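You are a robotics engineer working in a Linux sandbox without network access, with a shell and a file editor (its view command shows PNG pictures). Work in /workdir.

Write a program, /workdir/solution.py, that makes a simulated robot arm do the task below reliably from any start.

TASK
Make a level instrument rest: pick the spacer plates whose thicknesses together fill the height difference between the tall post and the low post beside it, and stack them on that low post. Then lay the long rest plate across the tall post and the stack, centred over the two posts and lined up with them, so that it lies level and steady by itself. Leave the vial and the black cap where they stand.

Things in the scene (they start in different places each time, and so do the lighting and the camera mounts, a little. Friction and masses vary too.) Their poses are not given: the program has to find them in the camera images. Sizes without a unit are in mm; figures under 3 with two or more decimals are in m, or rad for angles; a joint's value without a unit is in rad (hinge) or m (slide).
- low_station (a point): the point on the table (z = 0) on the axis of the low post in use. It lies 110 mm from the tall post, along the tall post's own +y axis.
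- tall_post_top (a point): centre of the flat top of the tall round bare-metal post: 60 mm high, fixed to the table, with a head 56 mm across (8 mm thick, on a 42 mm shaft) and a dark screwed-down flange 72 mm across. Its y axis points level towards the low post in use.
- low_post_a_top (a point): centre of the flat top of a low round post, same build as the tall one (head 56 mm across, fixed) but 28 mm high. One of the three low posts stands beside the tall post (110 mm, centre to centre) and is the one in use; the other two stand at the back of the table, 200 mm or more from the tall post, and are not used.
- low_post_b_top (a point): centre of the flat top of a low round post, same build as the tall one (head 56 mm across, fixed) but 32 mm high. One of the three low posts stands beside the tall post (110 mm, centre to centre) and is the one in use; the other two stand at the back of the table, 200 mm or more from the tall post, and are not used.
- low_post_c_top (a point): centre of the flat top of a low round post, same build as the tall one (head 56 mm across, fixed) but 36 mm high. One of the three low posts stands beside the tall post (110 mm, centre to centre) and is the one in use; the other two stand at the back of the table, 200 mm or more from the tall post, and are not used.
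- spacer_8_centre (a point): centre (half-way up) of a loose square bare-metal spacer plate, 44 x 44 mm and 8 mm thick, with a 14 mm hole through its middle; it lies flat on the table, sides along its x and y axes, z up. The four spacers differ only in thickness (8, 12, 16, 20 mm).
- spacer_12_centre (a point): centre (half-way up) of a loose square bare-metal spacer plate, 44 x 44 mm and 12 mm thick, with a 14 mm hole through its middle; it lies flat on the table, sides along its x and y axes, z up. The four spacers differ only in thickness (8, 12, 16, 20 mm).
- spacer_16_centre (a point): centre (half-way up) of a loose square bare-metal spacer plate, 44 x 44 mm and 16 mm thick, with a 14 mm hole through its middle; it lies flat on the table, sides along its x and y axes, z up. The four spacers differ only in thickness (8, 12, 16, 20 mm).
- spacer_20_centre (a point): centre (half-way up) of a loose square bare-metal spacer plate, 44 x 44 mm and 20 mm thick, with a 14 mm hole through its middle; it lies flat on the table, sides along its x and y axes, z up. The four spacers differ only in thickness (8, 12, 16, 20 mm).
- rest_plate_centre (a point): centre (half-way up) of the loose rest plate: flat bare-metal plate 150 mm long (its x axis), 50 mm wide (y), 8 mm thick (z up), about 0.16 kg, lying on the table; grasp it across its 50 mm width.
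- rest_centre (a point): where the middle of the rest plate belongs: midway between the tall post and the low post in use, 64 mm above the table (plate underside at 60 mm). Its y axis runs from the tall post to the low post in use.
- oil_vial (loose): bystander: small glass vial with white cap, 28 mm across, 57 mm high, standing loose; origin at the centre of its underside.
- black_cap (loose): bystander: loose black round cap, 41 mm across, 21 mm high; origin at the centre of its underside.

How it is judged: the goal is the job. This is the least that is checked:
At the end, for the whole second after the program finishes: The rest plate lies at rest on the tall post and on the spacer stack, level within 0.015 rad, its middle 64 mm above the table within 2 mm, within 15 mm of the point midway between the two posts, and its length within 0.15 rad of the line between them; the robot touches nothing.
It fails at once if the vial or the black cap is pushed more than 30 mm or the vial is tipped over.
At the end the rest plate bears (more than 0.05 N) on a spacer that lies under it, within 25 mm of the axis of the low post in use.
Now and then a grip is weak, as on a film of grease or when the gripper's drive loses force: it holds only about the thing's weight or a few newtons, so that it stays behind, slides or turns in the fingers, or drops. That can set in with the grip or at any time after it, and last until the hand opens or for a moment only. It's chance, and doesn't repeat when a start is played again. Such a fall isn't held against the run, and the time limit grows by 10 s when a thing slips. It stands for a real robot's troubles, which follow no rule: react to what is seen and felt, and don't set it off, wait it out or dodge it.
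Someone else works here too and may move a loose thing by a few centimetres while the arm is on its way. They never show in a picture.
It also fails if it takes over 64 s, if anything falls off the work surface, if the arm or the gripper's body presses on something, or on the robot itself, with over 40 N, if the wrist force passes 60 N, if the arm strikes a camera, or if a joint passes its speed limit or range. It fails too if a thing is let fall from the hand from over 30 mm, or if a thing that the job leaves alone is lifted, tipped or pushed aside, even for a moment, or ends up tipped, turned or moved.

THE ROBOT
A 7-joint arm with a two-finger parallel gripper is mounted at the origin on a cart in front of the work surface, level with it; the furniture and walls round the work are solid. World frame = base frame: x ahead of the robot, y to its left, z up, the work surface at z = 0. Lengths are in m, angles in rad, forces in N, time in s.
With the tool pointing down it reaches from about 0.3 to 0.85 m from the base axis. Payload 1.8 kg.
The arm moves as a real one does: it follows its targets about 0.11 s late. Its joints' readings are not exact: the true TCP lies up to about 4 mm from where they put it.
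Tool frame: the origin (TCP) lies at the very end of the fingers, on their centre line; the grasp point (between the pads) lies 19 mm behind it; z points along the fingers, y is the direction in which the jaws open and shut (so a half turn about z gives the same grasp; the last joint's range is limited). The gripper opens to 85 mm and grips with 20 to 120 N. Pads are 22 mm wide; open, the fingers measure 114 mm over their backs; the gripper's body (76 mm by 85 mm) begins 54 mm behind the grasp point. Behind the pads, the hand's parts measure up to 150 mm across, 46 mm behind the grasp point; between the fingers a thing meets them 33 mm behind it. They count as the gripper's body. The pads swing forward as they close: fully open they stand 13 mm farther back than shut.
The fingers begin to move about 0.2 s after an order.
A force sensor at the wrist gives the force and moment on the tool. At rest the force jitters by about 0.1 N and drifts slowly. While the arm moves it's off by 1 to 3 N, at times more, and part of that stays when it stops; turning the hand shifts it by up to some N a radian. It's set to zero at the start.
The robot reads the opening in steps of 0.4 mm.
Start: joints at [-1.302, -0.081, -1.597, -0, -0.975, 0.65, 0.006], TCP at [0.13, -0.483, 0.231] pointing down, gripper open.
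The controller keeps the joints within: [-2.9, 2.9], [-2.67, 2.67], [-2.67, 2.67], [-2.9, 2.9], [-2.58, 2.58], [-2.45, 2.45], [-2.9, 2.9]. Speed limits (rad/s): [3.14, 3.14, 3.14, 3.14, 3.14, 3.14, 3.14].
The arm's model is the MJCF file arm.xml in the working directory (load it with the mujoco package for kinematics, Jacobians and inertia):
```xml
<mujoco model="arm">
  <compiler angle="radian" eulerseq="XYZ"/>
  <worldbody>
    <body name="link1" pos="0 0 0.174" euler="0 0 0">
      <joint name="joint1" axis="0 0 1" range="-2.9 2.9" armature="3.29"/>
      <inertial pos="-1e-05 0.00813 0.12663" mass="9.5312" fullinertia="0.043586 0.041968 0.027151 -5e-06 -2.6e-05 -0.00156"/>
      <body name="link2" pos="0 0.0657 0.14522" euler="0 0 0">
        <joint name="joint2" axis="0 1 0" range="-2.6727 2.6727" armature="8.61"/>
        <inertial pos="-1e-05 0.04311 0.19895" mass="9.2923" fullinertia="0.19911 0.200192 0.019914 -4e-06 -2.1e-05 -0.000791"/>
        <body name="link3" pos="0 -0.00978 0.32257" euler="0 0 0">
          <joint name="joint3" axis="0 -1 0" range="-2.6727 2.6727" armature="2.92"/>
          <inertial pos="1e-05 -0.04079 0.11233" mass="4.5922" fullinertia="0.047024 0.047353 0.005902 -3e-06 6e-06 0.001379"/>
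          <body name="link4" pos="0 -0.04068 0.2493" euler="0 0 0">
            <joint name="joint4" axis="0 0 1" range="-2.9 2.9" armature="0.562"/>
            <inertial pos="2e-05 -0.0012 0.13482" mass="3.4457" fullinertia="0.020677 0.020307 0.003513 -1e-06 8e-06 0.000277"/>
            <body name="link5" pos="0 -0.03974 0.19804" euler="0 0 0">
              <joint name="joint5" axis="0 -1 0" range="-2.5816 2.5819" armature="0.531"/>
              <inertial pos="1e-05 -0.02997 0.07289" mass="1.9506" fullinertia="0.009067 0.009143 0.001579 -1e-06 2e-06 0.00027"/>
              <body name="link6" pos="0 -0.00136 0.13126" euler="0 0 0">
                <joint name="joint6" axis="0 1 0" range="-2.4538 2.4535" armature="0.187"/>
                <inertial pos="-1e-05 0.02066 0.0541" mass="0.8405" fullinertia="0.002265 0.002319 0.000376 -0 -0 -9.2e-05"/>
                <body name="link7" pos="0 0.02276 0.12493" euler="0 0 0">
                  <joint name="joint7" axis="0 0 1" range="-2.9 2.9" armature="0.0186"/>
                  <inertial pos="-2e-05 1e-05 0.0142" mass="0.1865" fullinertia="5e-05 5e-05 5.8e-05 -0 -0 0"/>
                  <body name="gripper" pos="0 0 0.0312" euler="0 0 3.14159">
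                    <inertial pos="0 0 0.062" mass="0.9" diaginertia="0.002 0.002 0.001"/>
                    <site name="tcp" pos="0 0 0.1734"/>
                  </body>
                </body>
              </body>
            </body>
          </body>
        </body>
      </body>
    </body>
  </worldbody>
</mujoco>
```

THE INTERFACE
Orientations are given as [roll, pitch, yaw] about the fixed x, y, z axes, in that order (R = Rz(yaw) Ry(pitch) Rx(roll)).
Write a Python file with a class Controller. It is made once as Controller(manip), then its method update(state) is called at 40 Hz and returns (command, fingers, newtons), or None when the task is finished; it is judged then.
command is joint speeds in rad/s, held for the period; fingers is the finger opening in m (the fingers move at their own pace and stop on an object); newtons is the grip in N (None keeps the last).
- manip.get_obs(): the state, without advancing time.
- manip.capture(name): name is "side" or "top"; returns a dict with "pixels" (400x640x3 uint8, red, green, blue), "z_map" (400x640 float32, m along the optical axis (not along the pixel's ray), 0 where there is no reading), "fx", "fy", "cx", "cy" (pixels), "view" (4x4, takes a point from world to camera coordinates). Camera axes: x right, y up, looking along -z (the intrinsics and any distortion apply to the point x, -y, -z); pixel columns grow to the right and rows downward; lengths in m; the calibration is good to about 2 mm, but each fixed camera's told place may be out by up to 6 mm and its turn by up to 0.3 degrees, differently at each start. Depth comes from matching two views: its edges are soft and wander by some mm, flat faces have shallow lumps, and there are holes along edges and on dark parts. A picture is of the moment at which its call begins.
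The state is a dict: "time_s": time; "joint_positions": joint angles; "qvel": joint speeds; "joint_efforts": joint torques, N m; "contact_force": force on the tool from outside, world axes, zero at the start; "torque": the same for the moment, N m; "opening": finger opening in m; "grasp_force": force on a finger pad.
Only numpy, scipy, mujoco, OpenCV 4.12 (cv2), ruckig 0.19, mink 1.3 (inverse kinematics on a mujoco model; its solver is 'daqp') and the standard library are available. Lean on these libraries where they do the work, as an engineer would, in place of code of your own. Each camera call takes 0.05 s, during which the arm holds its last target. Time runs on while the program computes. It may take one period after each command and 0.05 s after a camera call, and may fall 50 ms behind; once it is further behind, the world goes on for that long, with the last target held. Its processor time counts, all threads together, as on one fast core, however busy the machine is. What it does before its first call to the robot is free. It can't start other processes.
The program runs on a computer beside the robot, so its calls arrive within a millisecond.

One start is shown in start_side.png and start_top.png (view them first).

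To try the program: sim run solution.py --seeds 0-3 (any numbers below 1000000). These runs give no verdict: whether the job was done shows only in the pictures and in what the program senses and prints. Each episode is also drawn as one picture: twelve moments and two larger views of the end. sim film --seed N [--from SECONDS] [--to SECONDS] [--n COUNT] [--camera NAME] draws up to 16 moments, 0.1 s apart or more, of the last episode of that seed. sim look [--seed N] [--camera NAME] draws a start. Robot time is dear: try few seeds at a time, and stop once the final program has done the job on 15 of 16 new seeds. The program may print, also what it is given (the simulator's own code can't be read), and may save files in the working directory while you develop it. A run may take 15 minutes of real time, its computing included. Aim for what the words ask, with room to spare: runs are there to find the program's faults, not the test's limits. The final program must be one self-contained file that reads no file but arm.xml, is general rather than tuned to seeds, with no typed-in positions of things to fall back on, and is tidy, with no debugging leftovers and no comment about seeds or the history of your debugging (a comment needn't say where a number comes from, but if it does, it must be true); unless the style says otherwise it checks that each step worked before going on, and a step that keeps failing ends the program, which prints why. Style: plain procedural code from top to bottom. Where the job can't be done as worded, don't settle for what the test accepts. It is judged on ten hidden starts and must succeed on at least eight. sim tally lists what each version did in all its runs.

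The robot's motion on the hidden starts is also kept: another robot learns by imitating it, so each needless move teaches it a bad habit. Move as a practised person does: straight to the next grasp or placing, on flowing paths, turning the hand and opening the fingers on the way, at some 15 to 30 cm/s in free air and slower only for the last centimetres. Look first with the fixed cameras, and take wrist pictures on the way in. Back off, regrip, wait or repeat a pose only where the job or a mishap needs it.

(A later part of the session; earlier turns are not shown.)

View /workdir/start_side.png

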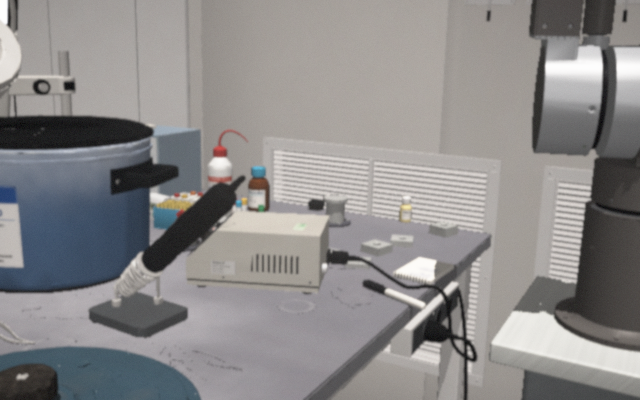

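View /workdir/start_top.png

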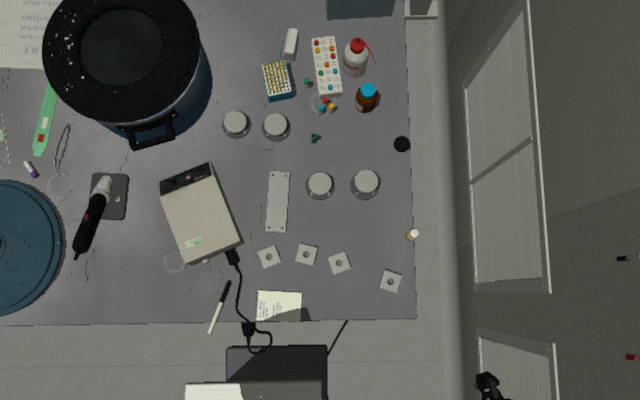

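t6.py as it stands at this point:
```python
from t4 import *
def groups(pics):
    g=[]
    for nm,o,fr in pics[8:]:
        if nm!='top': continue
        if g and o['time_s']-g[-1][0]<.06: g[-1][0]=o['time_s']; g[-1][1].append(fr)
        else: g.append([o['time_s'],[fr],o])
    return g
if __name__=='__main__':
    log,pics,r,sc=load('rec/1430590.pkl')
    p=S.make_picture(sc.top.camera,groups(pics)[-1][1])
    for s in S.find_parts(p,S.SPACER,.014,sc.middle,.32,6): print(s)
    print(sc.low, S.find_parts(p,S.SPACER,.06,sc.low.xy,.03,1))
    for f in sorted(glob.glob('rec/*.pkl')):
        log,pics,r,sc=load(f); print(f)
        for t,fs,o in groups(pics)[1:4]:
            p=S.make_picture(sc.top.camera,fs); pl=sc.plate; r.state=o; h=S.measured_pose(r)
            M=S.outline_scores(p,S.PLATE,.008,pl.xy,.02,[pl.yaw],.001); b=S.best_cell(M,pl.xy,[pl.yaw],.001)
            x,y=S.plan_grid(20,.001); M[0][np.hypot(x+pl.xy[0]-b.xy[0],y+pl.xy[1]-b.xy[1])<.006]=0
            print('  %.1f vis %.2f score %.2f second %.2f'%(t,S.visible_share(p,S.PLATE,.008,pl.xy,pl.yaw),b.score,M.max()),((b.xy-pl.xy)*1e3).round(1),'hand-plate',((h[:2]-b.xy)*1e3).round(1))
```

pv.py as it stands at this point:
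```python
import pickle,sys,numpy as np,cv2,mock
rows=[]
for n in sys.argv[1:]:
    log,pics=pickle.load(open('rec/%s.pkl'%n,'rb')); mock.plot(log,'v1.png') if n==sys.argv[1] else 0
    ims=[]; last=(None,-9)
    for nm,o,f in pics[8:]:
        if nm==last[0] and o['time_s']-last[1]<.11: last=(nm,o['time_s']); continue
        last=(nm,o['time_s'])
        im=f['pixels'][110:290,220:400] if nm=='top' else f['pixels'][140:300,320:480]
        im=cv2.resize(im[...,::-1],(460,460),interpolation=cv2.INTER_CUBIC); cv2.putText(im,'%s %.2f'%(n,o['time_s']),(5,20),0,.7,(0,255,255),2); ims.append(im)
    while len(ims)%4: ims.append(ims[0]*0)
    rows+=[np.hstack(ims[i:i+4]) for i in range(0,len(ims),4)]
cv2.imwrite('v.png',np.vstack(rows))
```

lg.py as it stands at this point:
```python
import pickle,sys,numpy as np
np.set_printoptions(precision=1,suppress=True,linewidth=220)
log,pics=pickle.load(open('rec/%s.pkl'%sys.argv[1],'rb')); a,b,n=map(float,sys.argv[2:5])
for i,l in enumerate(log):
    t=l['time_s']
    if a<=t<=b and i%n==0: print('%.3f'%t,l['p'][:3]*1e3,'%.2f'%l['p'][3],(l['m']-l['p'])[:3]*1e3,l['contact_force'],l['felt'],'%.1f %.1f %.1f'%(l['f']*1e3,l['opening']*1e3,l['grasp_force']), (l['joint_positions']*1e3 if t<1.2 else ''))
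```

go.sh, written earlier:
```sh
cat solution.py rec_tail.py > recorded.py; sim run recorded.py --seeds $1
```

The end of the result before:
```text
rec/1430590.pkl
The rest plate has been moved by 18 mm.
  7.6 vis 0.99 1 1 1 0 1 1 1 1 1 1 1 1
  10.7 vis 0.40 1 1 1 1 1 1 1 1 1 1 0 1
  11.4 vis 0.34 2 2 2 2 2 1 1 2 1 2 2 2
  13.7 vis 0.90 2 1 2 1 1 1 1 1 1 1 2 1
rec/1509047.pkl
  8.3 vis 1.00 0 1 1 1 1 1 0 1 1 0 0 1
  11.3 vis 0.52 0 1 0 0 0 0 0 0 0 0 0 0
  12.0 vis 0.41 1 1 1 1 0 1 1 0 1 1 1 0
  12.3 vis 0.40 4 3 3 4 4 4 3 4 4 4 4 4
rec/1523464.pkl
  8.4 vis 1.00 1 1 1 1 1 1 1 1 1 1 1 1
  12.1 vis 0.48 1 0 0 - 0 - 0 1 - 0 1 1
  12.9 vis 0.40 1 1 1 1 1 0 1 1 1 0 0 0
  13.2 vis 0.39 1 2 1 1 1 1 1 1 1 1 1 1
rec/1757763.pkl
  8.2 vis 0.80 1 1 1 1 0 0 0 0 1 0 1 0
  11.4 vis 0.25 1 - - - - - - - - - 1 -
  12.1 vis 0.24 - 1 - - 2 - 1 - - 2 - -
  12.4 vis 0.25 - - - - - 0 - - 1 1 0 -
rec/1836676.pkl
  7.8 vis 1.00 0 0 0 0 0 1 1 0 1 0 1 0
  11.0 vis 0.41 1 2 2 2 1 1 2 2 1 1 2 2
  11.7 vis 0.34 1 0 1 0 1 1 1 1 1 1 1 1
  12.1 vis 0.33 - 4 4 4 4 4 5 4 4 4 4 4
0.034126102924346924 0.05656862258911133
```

```bash
cd /workdir; mkdir -p old; cp rec/* old/; sh go.sh 2-3 | grep -v drawn; sh go.sh 8-13| grep -v drawn
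```

```text
seed 2: stopped at 23.89 s: the program stopped with an error, or used up its computing time (23.89 s, 0.64 s of it while the program computed)
  peaks (forces smoothed over 0.04 s; joint_speed as a share of its limit): {'wrist_N': 10.94, 'joint_speed': 0.7}; upsets: ['rest_plate was moved 19 mm at 8.6 s']
  printed:
    Traceback (most recent call last):
      File "/workdir/recorded.py", line 933, in update
        _p.dump((s.log, s.pics), open(n, 'wb')); print('REC', n, 'offset', (rb.offset*1e3).round(1), 'table_z', rb.table_z)
        ~~~~~~~^^^^^^^^^^^^^^^^^^^^^^^^^^^^^^^^
    OSError: [Errno 27] File too large
    DBG 0.036 [('16 mm spacer', array([ 0.391, -0.317])), ('8 mm spacer', array([ 0.448, -0.116])), ('rest plate', array([ 0.607, -0.042]))]
    At 3.4 s a fingertip came down on something beside the 16 mm spacer.
    DBG plate 0.9334038496017456 0.006328056566417217 -0.0131328525 [0.0085 0.2188] -1.375706427702903
    DBG 16 mm spacer set down 2.3 mm
    The rest plate has been moved by 18 mm.
    DBG stack 0.836227297782898 [0.006 0.003] -0.0027295042276382422
    DBG 8 mm spacer set down 1.3 mm
    DBG stack 0.3583185076713562 [0.001 0.001] -0.001084727644920347
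    DBG inhand 0.38283056020736694 0.412751677852349 [0.001 0.001]
    At 16.6 s the rest plate fell from the fingers.
    DBG plate 0.85466068983078 0.007618196774274111 -0.015478338 [0.0133 0.2126] -1.344290501167005
    DBG stack 0.34622400999069214 [ 0.001 -0.001] -0.0018606981635093667
    DBG inhand 0.3887440860271454 0.3782051282051282 [0.002 0.   ]
    DBG rest plate set down 1.4 mm
    DBG plate 0.8229988217353821 0.06672701239585876 0.029036209 [0.0002 0.0039] -0.014349611147326025
    The rest is built.
seed 3: stopped at 23.91 s: the program stopped with an error, or used up its computing time (23.91 s, 0.66 s of it while the program computed)
  peaks (forces smoothed over 0.04 s; joint_speed as a share of its limit): {'wrist_N': 14.34, 'joint_speed': 0.71}; upsets: ['rest_plate was moved 25 mm at 2.3 s']
  printed:
    Traceback (most recent call last):
      File "/workdir/recorded.py", line 933, in update
        _p.dump((s.log, s.pics), open(n, 'wb')); print('REC', n, 'offset', (rb.offset*1e3).round(1), 'table_z', rb.table_z)
        ~~~~~~~^^^^^^^^^^^^^^^^^^^^^^^^^^^^^^^^
    OSError: [Errno 27] File too large
    DBG 0.032 [('20 mm spacer', array([ 0.423, -0.113])), ('8 mm spacer', array([ 0.429, -0.328])), ('rest plate', array([ 0.605, -0.036]))]
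    The rest plate has been moved by 25 mm.
    At 4.0 s a fingertip came down on something beside the 20 mm spacer.
    DBG plate 0.9494388103485107 0.006325096823275089 -0.006255795 [0.0193 0.2469] -1.542021878420134
    DBG 20 mm spacer set down 2.7 mm
    DBG stack 0.7643982172012329 [ 0.007 -0.002] -0.0030735943913459823
    DBG 8 mm spacer set down 1.4 mm
    At 15.9 s the fingers met something on the way to the rest plate.
    DBG plate 0.7678898572921753 0.007096709683537483 -0.02687313 [0.0191 0.2468] -1.5577298416880831
    DBG stack 0.6236852407455444 [-0.001  0.   ] -0.00282359257340431
    DBG inhand 0.3180726170539856 0.3791946308724832 [-0.001  0.002]
    DBG rest plate set down 1.4 mm
    DBG plate 0.8380404114723206 0.06791538000106812 -0.009534151 [-0.002  0.002] 0.002594509594847416
    The rest is built.
2 run
seed 8: ran (21.39 s, 0.54 s of it while the program computed)
  peaks (forces smoothed over 0.04 s; joint_speed as a share of its limit): {'wrist_N': 12.49, 'joint_speed': 0.6}; upsets: ['rest_plate was moved 16 mm at 8.6 s']
  printed:
    DBG 0.028 [('20 mm spacer', array([ 0.418, -0.327])), ('12 mm spacer', array([ 0.437, -0.039])), ('rest plate', array([ 0.578, -0.059]))]
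    At 3.5 s a fingertip came down on something beside the 20 mm spacer.
    DBG plate 0.9587724208831787 0.008374957367777824 0.008161261 [1.000e-04 1.624e-01] 1.329102381323768
    DBG 20 mm spacer set down 0.5 mm
    The rest plate has been moved by 14 mm.
    DBG stack 0.8169927597045898 [0.005 0.001] -0.0037877108454704295
    DBG 12 mm spacer set down 0.2 mm
    DBG stack 0.7245445251464844 [0.001 0.   ] -0.0030618509650230386
    DBG inhand 0.3648880124092102 0.4013157894736842 [ 0.001 -0.004]
    DBG rest plate set down 1.5 mm
    DBG plate 0.8576584458351135 0.06794705241918564 -0.014785272 [0.    0.001] 0.00963346681605537
    The rest is built.
    REC rec/1550262.pkl offset [-4.2  3.6] table_z 0.002230102504038341
seed 9: stopped at 27.68 s: the program stopped with an error, or used up its computing time (27.68 s, 0.63 s of it while the program computed)
  peaks (forces smoothed over 0.04 s; joint_speed as a share of its limit): {'wrist_N': 30.18, 'joint_speed': 0.54}; upsets: ['rest_plate was moved 22 mm at 8.4 s']
  printed:
    Traceback (most recent call last):
      File "/workdir/recorded.py", line 933, in update
        _p.dump((s.log, s.pics), open(n, 'wb')); print('REC', n, 'offset', (rb.offset*1e3).round(1), 'table_z', rb.table_z)
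        ~~~~~~~^^^^^^^^^^^^^^^^^^^^^^^^^^^^^^^^
    OSError: [Errno 27] File too large
    DBG 0.036 [('16 mm spacer', array([ 0.413, -0.209])), ('8 mm spacer', array([ 0.456, -0.027])), ('rest plate', array([ 0.602, -0.037]))]
    At 3.6 s a fingertip came down on something beside the 16 mm spacer.
    DBG plate 0.9461865425109863 0.009002191945910454 -0.011575448 [-0.0099  0.2186] 1.1809445709265667
    DBG 16 mm spacer set down 0.9 mm
    The rest plate has been moved by 22 mm.
    DBG stack 0.852267861366272 [0.013 0.002] -0.002880832970142362
    At 11.9 s a fingertip came down on something beside the 8 mm spacer.
    DBG plate 0.9472553730010986 0.007930180057883263 -0.008917201 [-0.0289  0.2076] 1.1809445709265667
    DBG 16 mm spacer set down 1.9 mm
    DBG stack 0.8311203718185425 [ 0.    -0.001] -0.0032435309588909125
    DBG 8 mm spacer set down 2.3 mm
    DBG stack 0.9162325859069824 [ 0.001 -0.003] -0.002720264196395872
    DBG inhand 0.3322802782058716 0.3791946308724832 [0.001 0.002]
    DBG rest plate set down 1.1 mm
    DBG plate 0.8724920749664307 0.06811270117759705 -0.017146377 [-0.002 -0.004] 0.013319301342360035
    The rest is built.
seed 10: ran (21.55 s, 0.55 s of it while the program computed)
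  peaks (forces smoothed over 0.04 s; joint_speed as a share of its limit): {'wrist_N': 14.34, 'joint_speed': 0.79}
  printed:
    DBG 0.036 [('16 mm spacer', array([ 0.426, -0.336])), ('8 mm spacer', array([ 0.451, -0.127])), ('rest plate', array([ 0.615, -0.052]))]
    At 3.6 s a fingertip came down on something beside the 16 mm spacer.
    DBG plate 0.891136884689331 0.009007535874843597 -0.03487978 [-0.016   0.2165] -1.5293926992183868
    DBG 16 mm spacer set down 1.5 mm
    DBG stack 0.7469958066940308 [0.006 0.   ] -0.0034250382781028724
    DBG 8 mm spacer set down 1.7 mm
    DBG stack 0.7573699355125427 [0.002 0.001] -0.004444138556718824
    DBG inhand 0.3410915434360504 0.3783783783783784 [ 0.001 -0.002]
    DBG rest plate set down 1.4 mm
    DBG plate 0.8398690223693848 0.06833575665950775 -0.009420045 [-0.0001  0.003 ] 0.00998770104061153
    The rest is built.
    REC rec/1647435.pkl offset [-5.7  3. ] table_z 0.0027313116725368155
seed 11: ran (16.19 s, 0.97 s of it while the program computed)
  peaks (forces smoothed over 0.04 s; joint_speed as a share of its limit): {'wrist_N': 10.33, 'joint_speed': 0.3}
  printed:
    DBG 0.036 [('16 mm spacer', array([ 0.404, -0.319])), ('8 mm spacer', array([ 0.452, -0.041])), ('rest plate', array([ 0.588, -0.061]))]
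    At 3.4 s a fingertip came down on something beside the 16 mm spacer.
    DBG plate 0.9678887128829956 0.009646985679864883 -0.024093144 [-0.0011  0.1864] -1.4433378079974997
    DBG 16 mm spacer set down 1.0 mm
    At 11.4 s the 16 mm spacer is not on the low post.
    DBG plate 0.9678292870521545 0.009307857602834702 -0.036042053 [-0.001   0.1864] -1.4433378079974997
    DBG plate 0.9679802656173706 0.009017014876008034 -0.026536549 [-0.001   0.1865] -1.4433378079974997
    Stopped: not all of the parts can be found lying flat.
    REC rec/1642139.pkl offset [0. 0.] table_z 0.002342139130081959
seed 12: ran (21.57 s, 0.47 s of it while the program computed)
  peaks (forces smoothed over 0.04 s; joint_speed as a share of its limit): {'wrist_N': 12.58, 'joint_speed': 0.78}
  printed:
    DBG 0.028 [('20 mm spacer', array([ 0.385, -0.321])), ('12 mm spacer', array([ 0.4  , -0.229])), ('rest plate', array([ 0.606, -0.059]))]
    At 3.4 s a fingertip came down on something beside the 20 mm spacer.
    DBG plate 0.960914134979248 0.008954042568802834 0.0019013659 [0.016  0.1605] -1.243463872963538
    DBG 20 mm spacer set down 0.8 mm
    DBG stack 0.7364351749420166 [0.    0.004] -0.003062970519065858
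    DBG 12 mm spacer set down 1.6 mm
    DBG stack 0.6319280862808228 [ 0.    -0.003] -0.002803882062435148
    DBG inhand 0.414934903383255 0.44333333333333336 [0.001 0.001]
    DBG rest plate set down 0.4 mm
    DBG plate 0.8967148065567017 0.06780607998371124 -0.025993941 [0.001 0.001] 0.013173188472378916
    The rest is built.
    REC rec/1806205.pkl offset [ 0.1 -1.4] table_z 0.0023447296815986667
seed 13: ran (22.11 s, 0.46 s of it while the program computed)
  peaks (forces smoothed over 0.04 s; joint_speed as a share of its limit): {'wrist_N': 13.61, 'joint_speed': 0.76}; upsets: ['rest_plate was moved 32 mm at 2.3 s']
  printed:
    DBG 0.028 [('20 mm spacer', array([ 0.43 , -0.115])), ('12 mm spacer', array([ 0.412, -0.226])), ('rest plate', array([ 0.596, -0.047]))]
    The rest plate has been moved by 32 mm.
    At 4.0 s a fingertip came down on something beside the 20 mm spacer.
    DBG plate 0.9523244500160217 0.008201846852898598 -0.015331751 [-0.04    0.1495] -1.29773410154963
    DBG 20 mm spacer set down 2.0 mm
    DBG stack 0.7945965528488159 [0.002 0.001] -0.0019033547043800364
    DBG 12 mm spacer set down 0.9 mm
    DBG inhand 0.26941174268722534 0.2866666666666666 [-0.001  0.004]
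    DBG rest plate set down 1.1 mm
    DBG plate 0.8845959305763245 0.06807954609394073 -0.012797101 [-0.     0.002] 0.0007908619341512324
    The rest is built.
    REC rec/1414837.pkl offset [-1.8 -4.1] table_z 0.002215918353109989
6 run
```

```bash
cd /workdir; ls -la rec old | head -30; cat > t8.py <<'E'
from t6 import *
import os
seen=set()
for f in sorted(glob.glob('old/*.pkl'))+sorted(glob.glob('rec/*.pkl')):
    if os.path.basename(f) in seen: continue
    try: log,pics,r,sc=load(f)
    except Exception as e: continue
    seen.add(os.path.basename(f))
    told=S.make_camera(pics[0][2],np.linalg.inv(pics[0][2]['view'])); P=np.r_[sc.low.xy,.04]
    px=S.project(sc.top.camera,P); ray=told.rays[int(px[1]),int(px[0])]-sc.top.camera.rays[int(px[1]),int(px[0])]
    corr=-ray[:2]*1.37
    ts=S.make_camera(pics[6][2],np.linalg.inv(pics[6][2]['view'])); d=S.project(sc.side.camera,P)-S.project(ts,P)
    offs=[l['off'] for l in log]
    print(f,'levelling shift',(corr*1e3).round(1),'dz %.1f'%(1e3*(sc.top.camera.origin[2]-told.origin[2])),'side px',d.round(1),'offset',(offs[-1]*1e3).round(1),'low %.1f %.0f tall %.1f'%(sc.low.top*1e3,sc.low_height*1e3,sc.tall.top*1e3))
E
python t8.py; python pv.py 1642139; python lg.py 1642139 6.5 9.6 3
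```

View /workdir/v.png

```text
old:
total 200232
drwxr-xr-x 2 agent agent     4096 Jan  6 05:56 .
drwxr-xr-x 6 agent agent     4096 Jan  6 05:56 ..
-rw-r--r-- 1 agent agent 45271921 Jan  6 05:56 1430590.pkl
-rw-r--r-- 1 agent agent 39928887 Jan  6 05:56 1509047.pkl
-rw-r--r-- 1 agent agent 39962347 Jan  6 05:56 1523464.pkl
-rw-r--r-- 1 agent agent 39934720 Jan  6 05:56 1757763.pkl
-rw-r--r-- 1 agent agent 39921340 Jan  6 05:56 1836676.pkl

rec:
total 649544
drwxr-xr-x 2 agent agent     4096 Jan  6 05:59 .
drwxr-xr-x 6 agent agent     4096 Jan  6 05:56 ..
-rw-r--r-- 1 agent agent 61579481 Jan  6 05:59 1414837.pkl
-rw-r--r-- 1 agent agent 67108864 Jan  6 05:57 1430590.pkl
-rw-r--r-- 1 agent agent 67108864 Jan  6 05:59 1500821.pkl
-rw-r--r-- 1 agent agent 39928887 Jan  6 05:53 1509047.pkl
-rw-r--r-- 1 agent agent 39962347 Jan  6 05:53 1523464.pkl
-rw-r--r-- 1 agent agent 67108864 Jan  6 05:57 1535267.pkl
-rw-r--r-- 1 agent agent 61552705 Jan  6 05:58 1550262.pkl
-rw-r--r-- 1 agent agent 57781769 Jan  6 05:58 1642139.pkl
-rw-r--r-- 1 agent agent 61557751 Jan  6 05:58 1647435.pkl
-rw-r--r-- 1 agent agent 39934720 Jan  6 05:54 1757763.pkl
-rw-r--r-- 1 agent agent 61561107 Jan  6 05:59 1806205.pkl
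-rw-r--r-- 1 agent agent 39921340 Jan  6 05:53 1836676.pkl
old/1430590.pkl levelling shift [-3.2 -3.3] dz -3.7 side px [-3.  4.] offset [-5.2  1.3] low 35.8 36 tall 57.2
old/1509047.pkl levelling shift [2.2 0.2] dz 3.1 side px [-2.  2.] offset [ 0.7 -0.2] low 27.3 28 tall 57.2
old/1523464.pkl levelling shift [ 0.2 -0.1] dz -1.1 side px [0. 0.] offset [-3.   0.4] low 36.4 36 tall 60.2
old/1757763.pkl levelling shift [-7.2 -2.1] dz -3.6 side px [-4.  0.] offset [ 2.6 -0.4] low 27.3 28 tall 60.1
old/1836676.pkl levelling shift [-1.8  4. ] dz -4.1 side px [ 1.  -0.5] offset [-2.2  0.2] low 34.5 36 tall 59.3
rec/1414837.pkl levelling shift [-6.6 -0.1] dz 1.0 side px [-0.5 -0.5] offset [-1.8 -4.1] low 27.6 28 tall 61.2
rec/1550262.pkl levelling shift [ 2.1 -2.2] dz -0.7 side px [ 2.  -2.5] offset [-4.2  3.6] low 26.4 28 tall 61.1
rec/1642139.pkl levelling shift [4.9 0.8] dz -1.4 side px [-5.5 -3. ] offset [0. 0.] low 33.8 36 tall 59.8
rec/1647435.pkl levelling shift [ 1.  -6.7] dz 3.1 side px [-2.5  3.5] offset [-5.7  3. ] low 33.7 36 tall 60.3
rec/1806205.pkl levelling shift [-3.8 -4. ] dz 4.7 side px [-4.  -0.5] offset [ 0.1 -1.4] low 27.0 28 tall 62.1
6.567 [ 404.  -319.3   31.5] -3.14 [-0.6 -2.  19.2] [-0.3  0.8  0.1] [-0.5  0.7  0.4] 74.0 73.9 0.0 
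6.642 [ 404.  -319.3   20.1] -3.14 [ 2.9 -3.9 24.3] [ 0.7 -0.2  2. ] [ 0.6 -0.4  1.9] 74.0 73.9 0.0 
6.717 [ 404.  -319.3   13.4] -3.14 [ 1.7 -2.6 17.6] [ 0.7  0.5 -1.2] [ 0.4  0.3 -1.2] 74.0 73.9 0.0 
6.792 [ 404.  -319.3    9.7] -3.14 [-0.8 -0.8  9.2] [-0.2 -0.  -1.7] [-0.3 -0.3 -1.4] 74.0 73.9 0.0 
6.867 [ 404.  -319.3    6.4] -3.14 [-1.1 -0.4  6.2] [-0.1  0.6 -0.9] [-0.2  0.2 -0.3] 74.0 73.9 0.0 
6.942 [ 404.  -319.3    3. ] -3.14 [-0.1 -1.3  6.6] [ 0.5 -0.1  0.1] [ 0.4 -0.4  0.4] 74.0 73.9 0.0 
7.017 [ 404.  -319.3    1.7] -3.14 [ 0.9 -1.5  5.1] [-0.2 -0.   0.3] [-0.4 -0.2  0.5] 32.0 73.9 0.0 
7.192 [ 404.  -319.3    1.7] -3.14 [-0.3  0.   0.3] [-0.6  0.2 -0.2] [-0.6 -0.   0. ] 32.0 73.9 0.0 
7.267 [ 404.  -319.3    1.7] -3.14 [ 0.4 -0.4  0.6] [ 0.2  0.2 -0.1] [ 0.2 -0.   0.1] 32.0 68.1 0.0 
7.342 [ 404.  -319.3    1.7] -3.14 [ 0.3 -0.2  0.4] [-0.2  0.2 -0.3] [-0.1  0.1 -0.2] 32.0 57.4 0.0 
7.417 [ 404.  -319.3    1.7] -3.14 [ 0.1 -0.   0.4] [-0.2  0.  -0.1] [-0.2 -0.1  0.1] 32.0 46.2 0.0 
7.492 [ 404.  -319.3    1.9] -3.14 [ 1.1 -0.9  0.9] [ 1.2 -0.9  0.1] [ 1.3 -1.   0.1] 32.0 43.1 31.9 
7.567 [ 404.  -319.3    4.7] -3.14 [ 0.5 -0.4 -2.1] [-0.3 -0.3 -0.2] [-0.2 -0.3 -0.3] 32.0 43.1 31.9 
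7.642 [ 404.  -319.3   13. ] -3.14 [  0.5  -0.4 -10.5] [-0.2 -0.4  2.2] [-0.  -0.3  1.7] 32.0 43.1 32.2 
7.717 [ 405.5 -318.3   26.4] -3.14 [ -3.1   0.3 -23.7] [ 1.4 -0.9 -1.6] [ 1.3 -0.6 -1.9] 32.0 43.1 31.9 
7.792 [ 411.8 -313.3   41.3] -3.16 [-15.5   0.4 -32.7] [-1.5  1.  -2.8] [-1.3  1.1 -2.7] 32.0 43.1 31.9 
7.867 [ 424.3 -304.1   53.9] -3.18 [-23.2  -8.7 -30.1] [-1.5 -1.7 -0.8] [-1.  -1.5 -0.4] 32.0 43.1 31.9 
7.942 [ 441.1 -294.    61.1] -3.20 [-29.7 -14.8 -20.9] [-2.2 -0.2 -0. ] [-1.3  0.2  0.4] 32.0 43.1 31.9 
8.017 [ 458.9 -283.9   63. ] -3.22 [-33.  -16.2  -9.9] [-1.6  0.3 -0.4] [-0.6  0.5 -0.1] 32.0 43.1 31.9 
8.092 [ 476.7 -273.7   63.1] -3.24 [-31.3 -17.9  -1.3] [-0.1 -0.4  1.3] [ 0.9 -0.1  1.3] 32.0 43.1 31.9 
8.167 [ 494.5 -263.5   63.1] -3.26 [-31.8 -17.5  -0.1] [ 0.5 -0.2 -0.3] [ 1.   0.1 -0.2] 32.0 43.1 31.9 
8.242 [ 512.4 -253.3   63.1] -3.28 [-33.5 -16.4  -1.5] [-0.8 -0.2 -0.9] [-0.3  0.  -0.7] 32.0 43.1 31.8 
8.317 [ 530.2 -243.2   63.1] -3.30 [-33.9 -16.2  -2.2] [-0.2 -0.4 -0.6] [ 0.2 -0.1 -0.2] 32.0 43.1 31.8 
8.392 [ 548.  -233.    63.1] -3.33 [-33.9 -16.3  -2.4] [-0.6 -0.2 -0.4] [-0.2  0.1 -0. ] 32.0 43.1 31.8 
8.467 [ 565.8 -222.8   63.1] -3.35 [-34.  -16.3  -2.5] [ 0.1  0.3 -0.8] [ 0.6  0.6 -0.3] 32.0 43.1 31.8 
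8.542 [ 582.8 -212.6   63.1] -3.37 [-33.2 -16.4  -2.7] [-0.3 -0.8 -1.3] [ 0.  -0.5 -0.5] 32.0 43.1 31.8 
8.617 [ 595.6 -202.9   62.9] -3.39 [-28.3 -16.   -2.8] [-0.2 -0.4  0. ] [ 0.1 -0.   0.7] 32.0 43.1 31.8 
8.692 [ 602.2 -196.5   60.2] -3.41 [-18.9 -12.3  -0.7] [ 1.   0.6 -0.3] [1.1 0.8 0.2] 32.0 43.1 31.8 
8.767 [ 603.9 -194.8   54.3] -3.42 [-9.  -4.6  4. ] [ 0.6  1.  -0.1] [0.5 0.9 0.4] 32.0 43.1 31.8 
8.842 [ 603.9 -194.7   48.7] -3.42 [-4.1  1.2  6.5] [1.2 0.6 0.6] [0.8 0.4 0.9] 32.0 43.1 31.8 
8.917 [ 603.9 -194.7   45.9] -3.42 [-4.8  2.6  4. ] [-1.5  0.6 -1.3] [-1.7  0.3 -0.9] 32.0 43.1 31.8 
8.992 [ 603.9 -194.7   44. ] -3.42 [-1.5  0.4  4. ] [-0.3 -0.9 -0.7] [-0.3 -1.  -0.1] 32.0 43.1 31.8 
9.067 [ 603.9 -194.7   42.4] -3.42 [0.5 0.7 4.7] [ 0.1  0.1 -0.2] [0.1 0.1 0.3] 32.0 43.1 31.8 
9.142 [ 603.9 -194.7   40.7] -3.42 [0.1 0.5 4.4] [-0.2 -0.2 -0.5] [-0.1 -0.2  0. ] 32.0 43.1 31.8 
9.217 [ 603.9 -194.7   39.1] -3.42 [-0.2  0.3  4. ] [-0.2 -0.6 -0.4] [-0.1 -0.4  0.1] 32.0 43.1 31.8 
9.292 [ 603.9 -194.7   37.4] -3.42 [-0.2  1.   3.6] [ 0.   0.6 -0.7] [ 0.1  0.6 -0.2] 32.0 43.1 31.8 
9.367 [ 603.9 -194.7   35.8] -3.42 [-0.4  0.4  3.4] [-0.4 -0.1 -0.6] [-0.3 -0.1 -0.1] 32.0 43.1 31.8 
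9.492 [ 603.9 -194.7   38.8] -3.42 [0.1 0.2 0. ] [-1.9  0.2  7.9] [-1.4  0.1  8. ] 74.0 43.1 32.7 
9.567 [ 603.9 -194.7   38.8] -3.42 [0.1 0.2 0. ] [-2.2 -0.7  7.9] [-1.3 -0.7  7.6] 74.0 43.1 32.8
```

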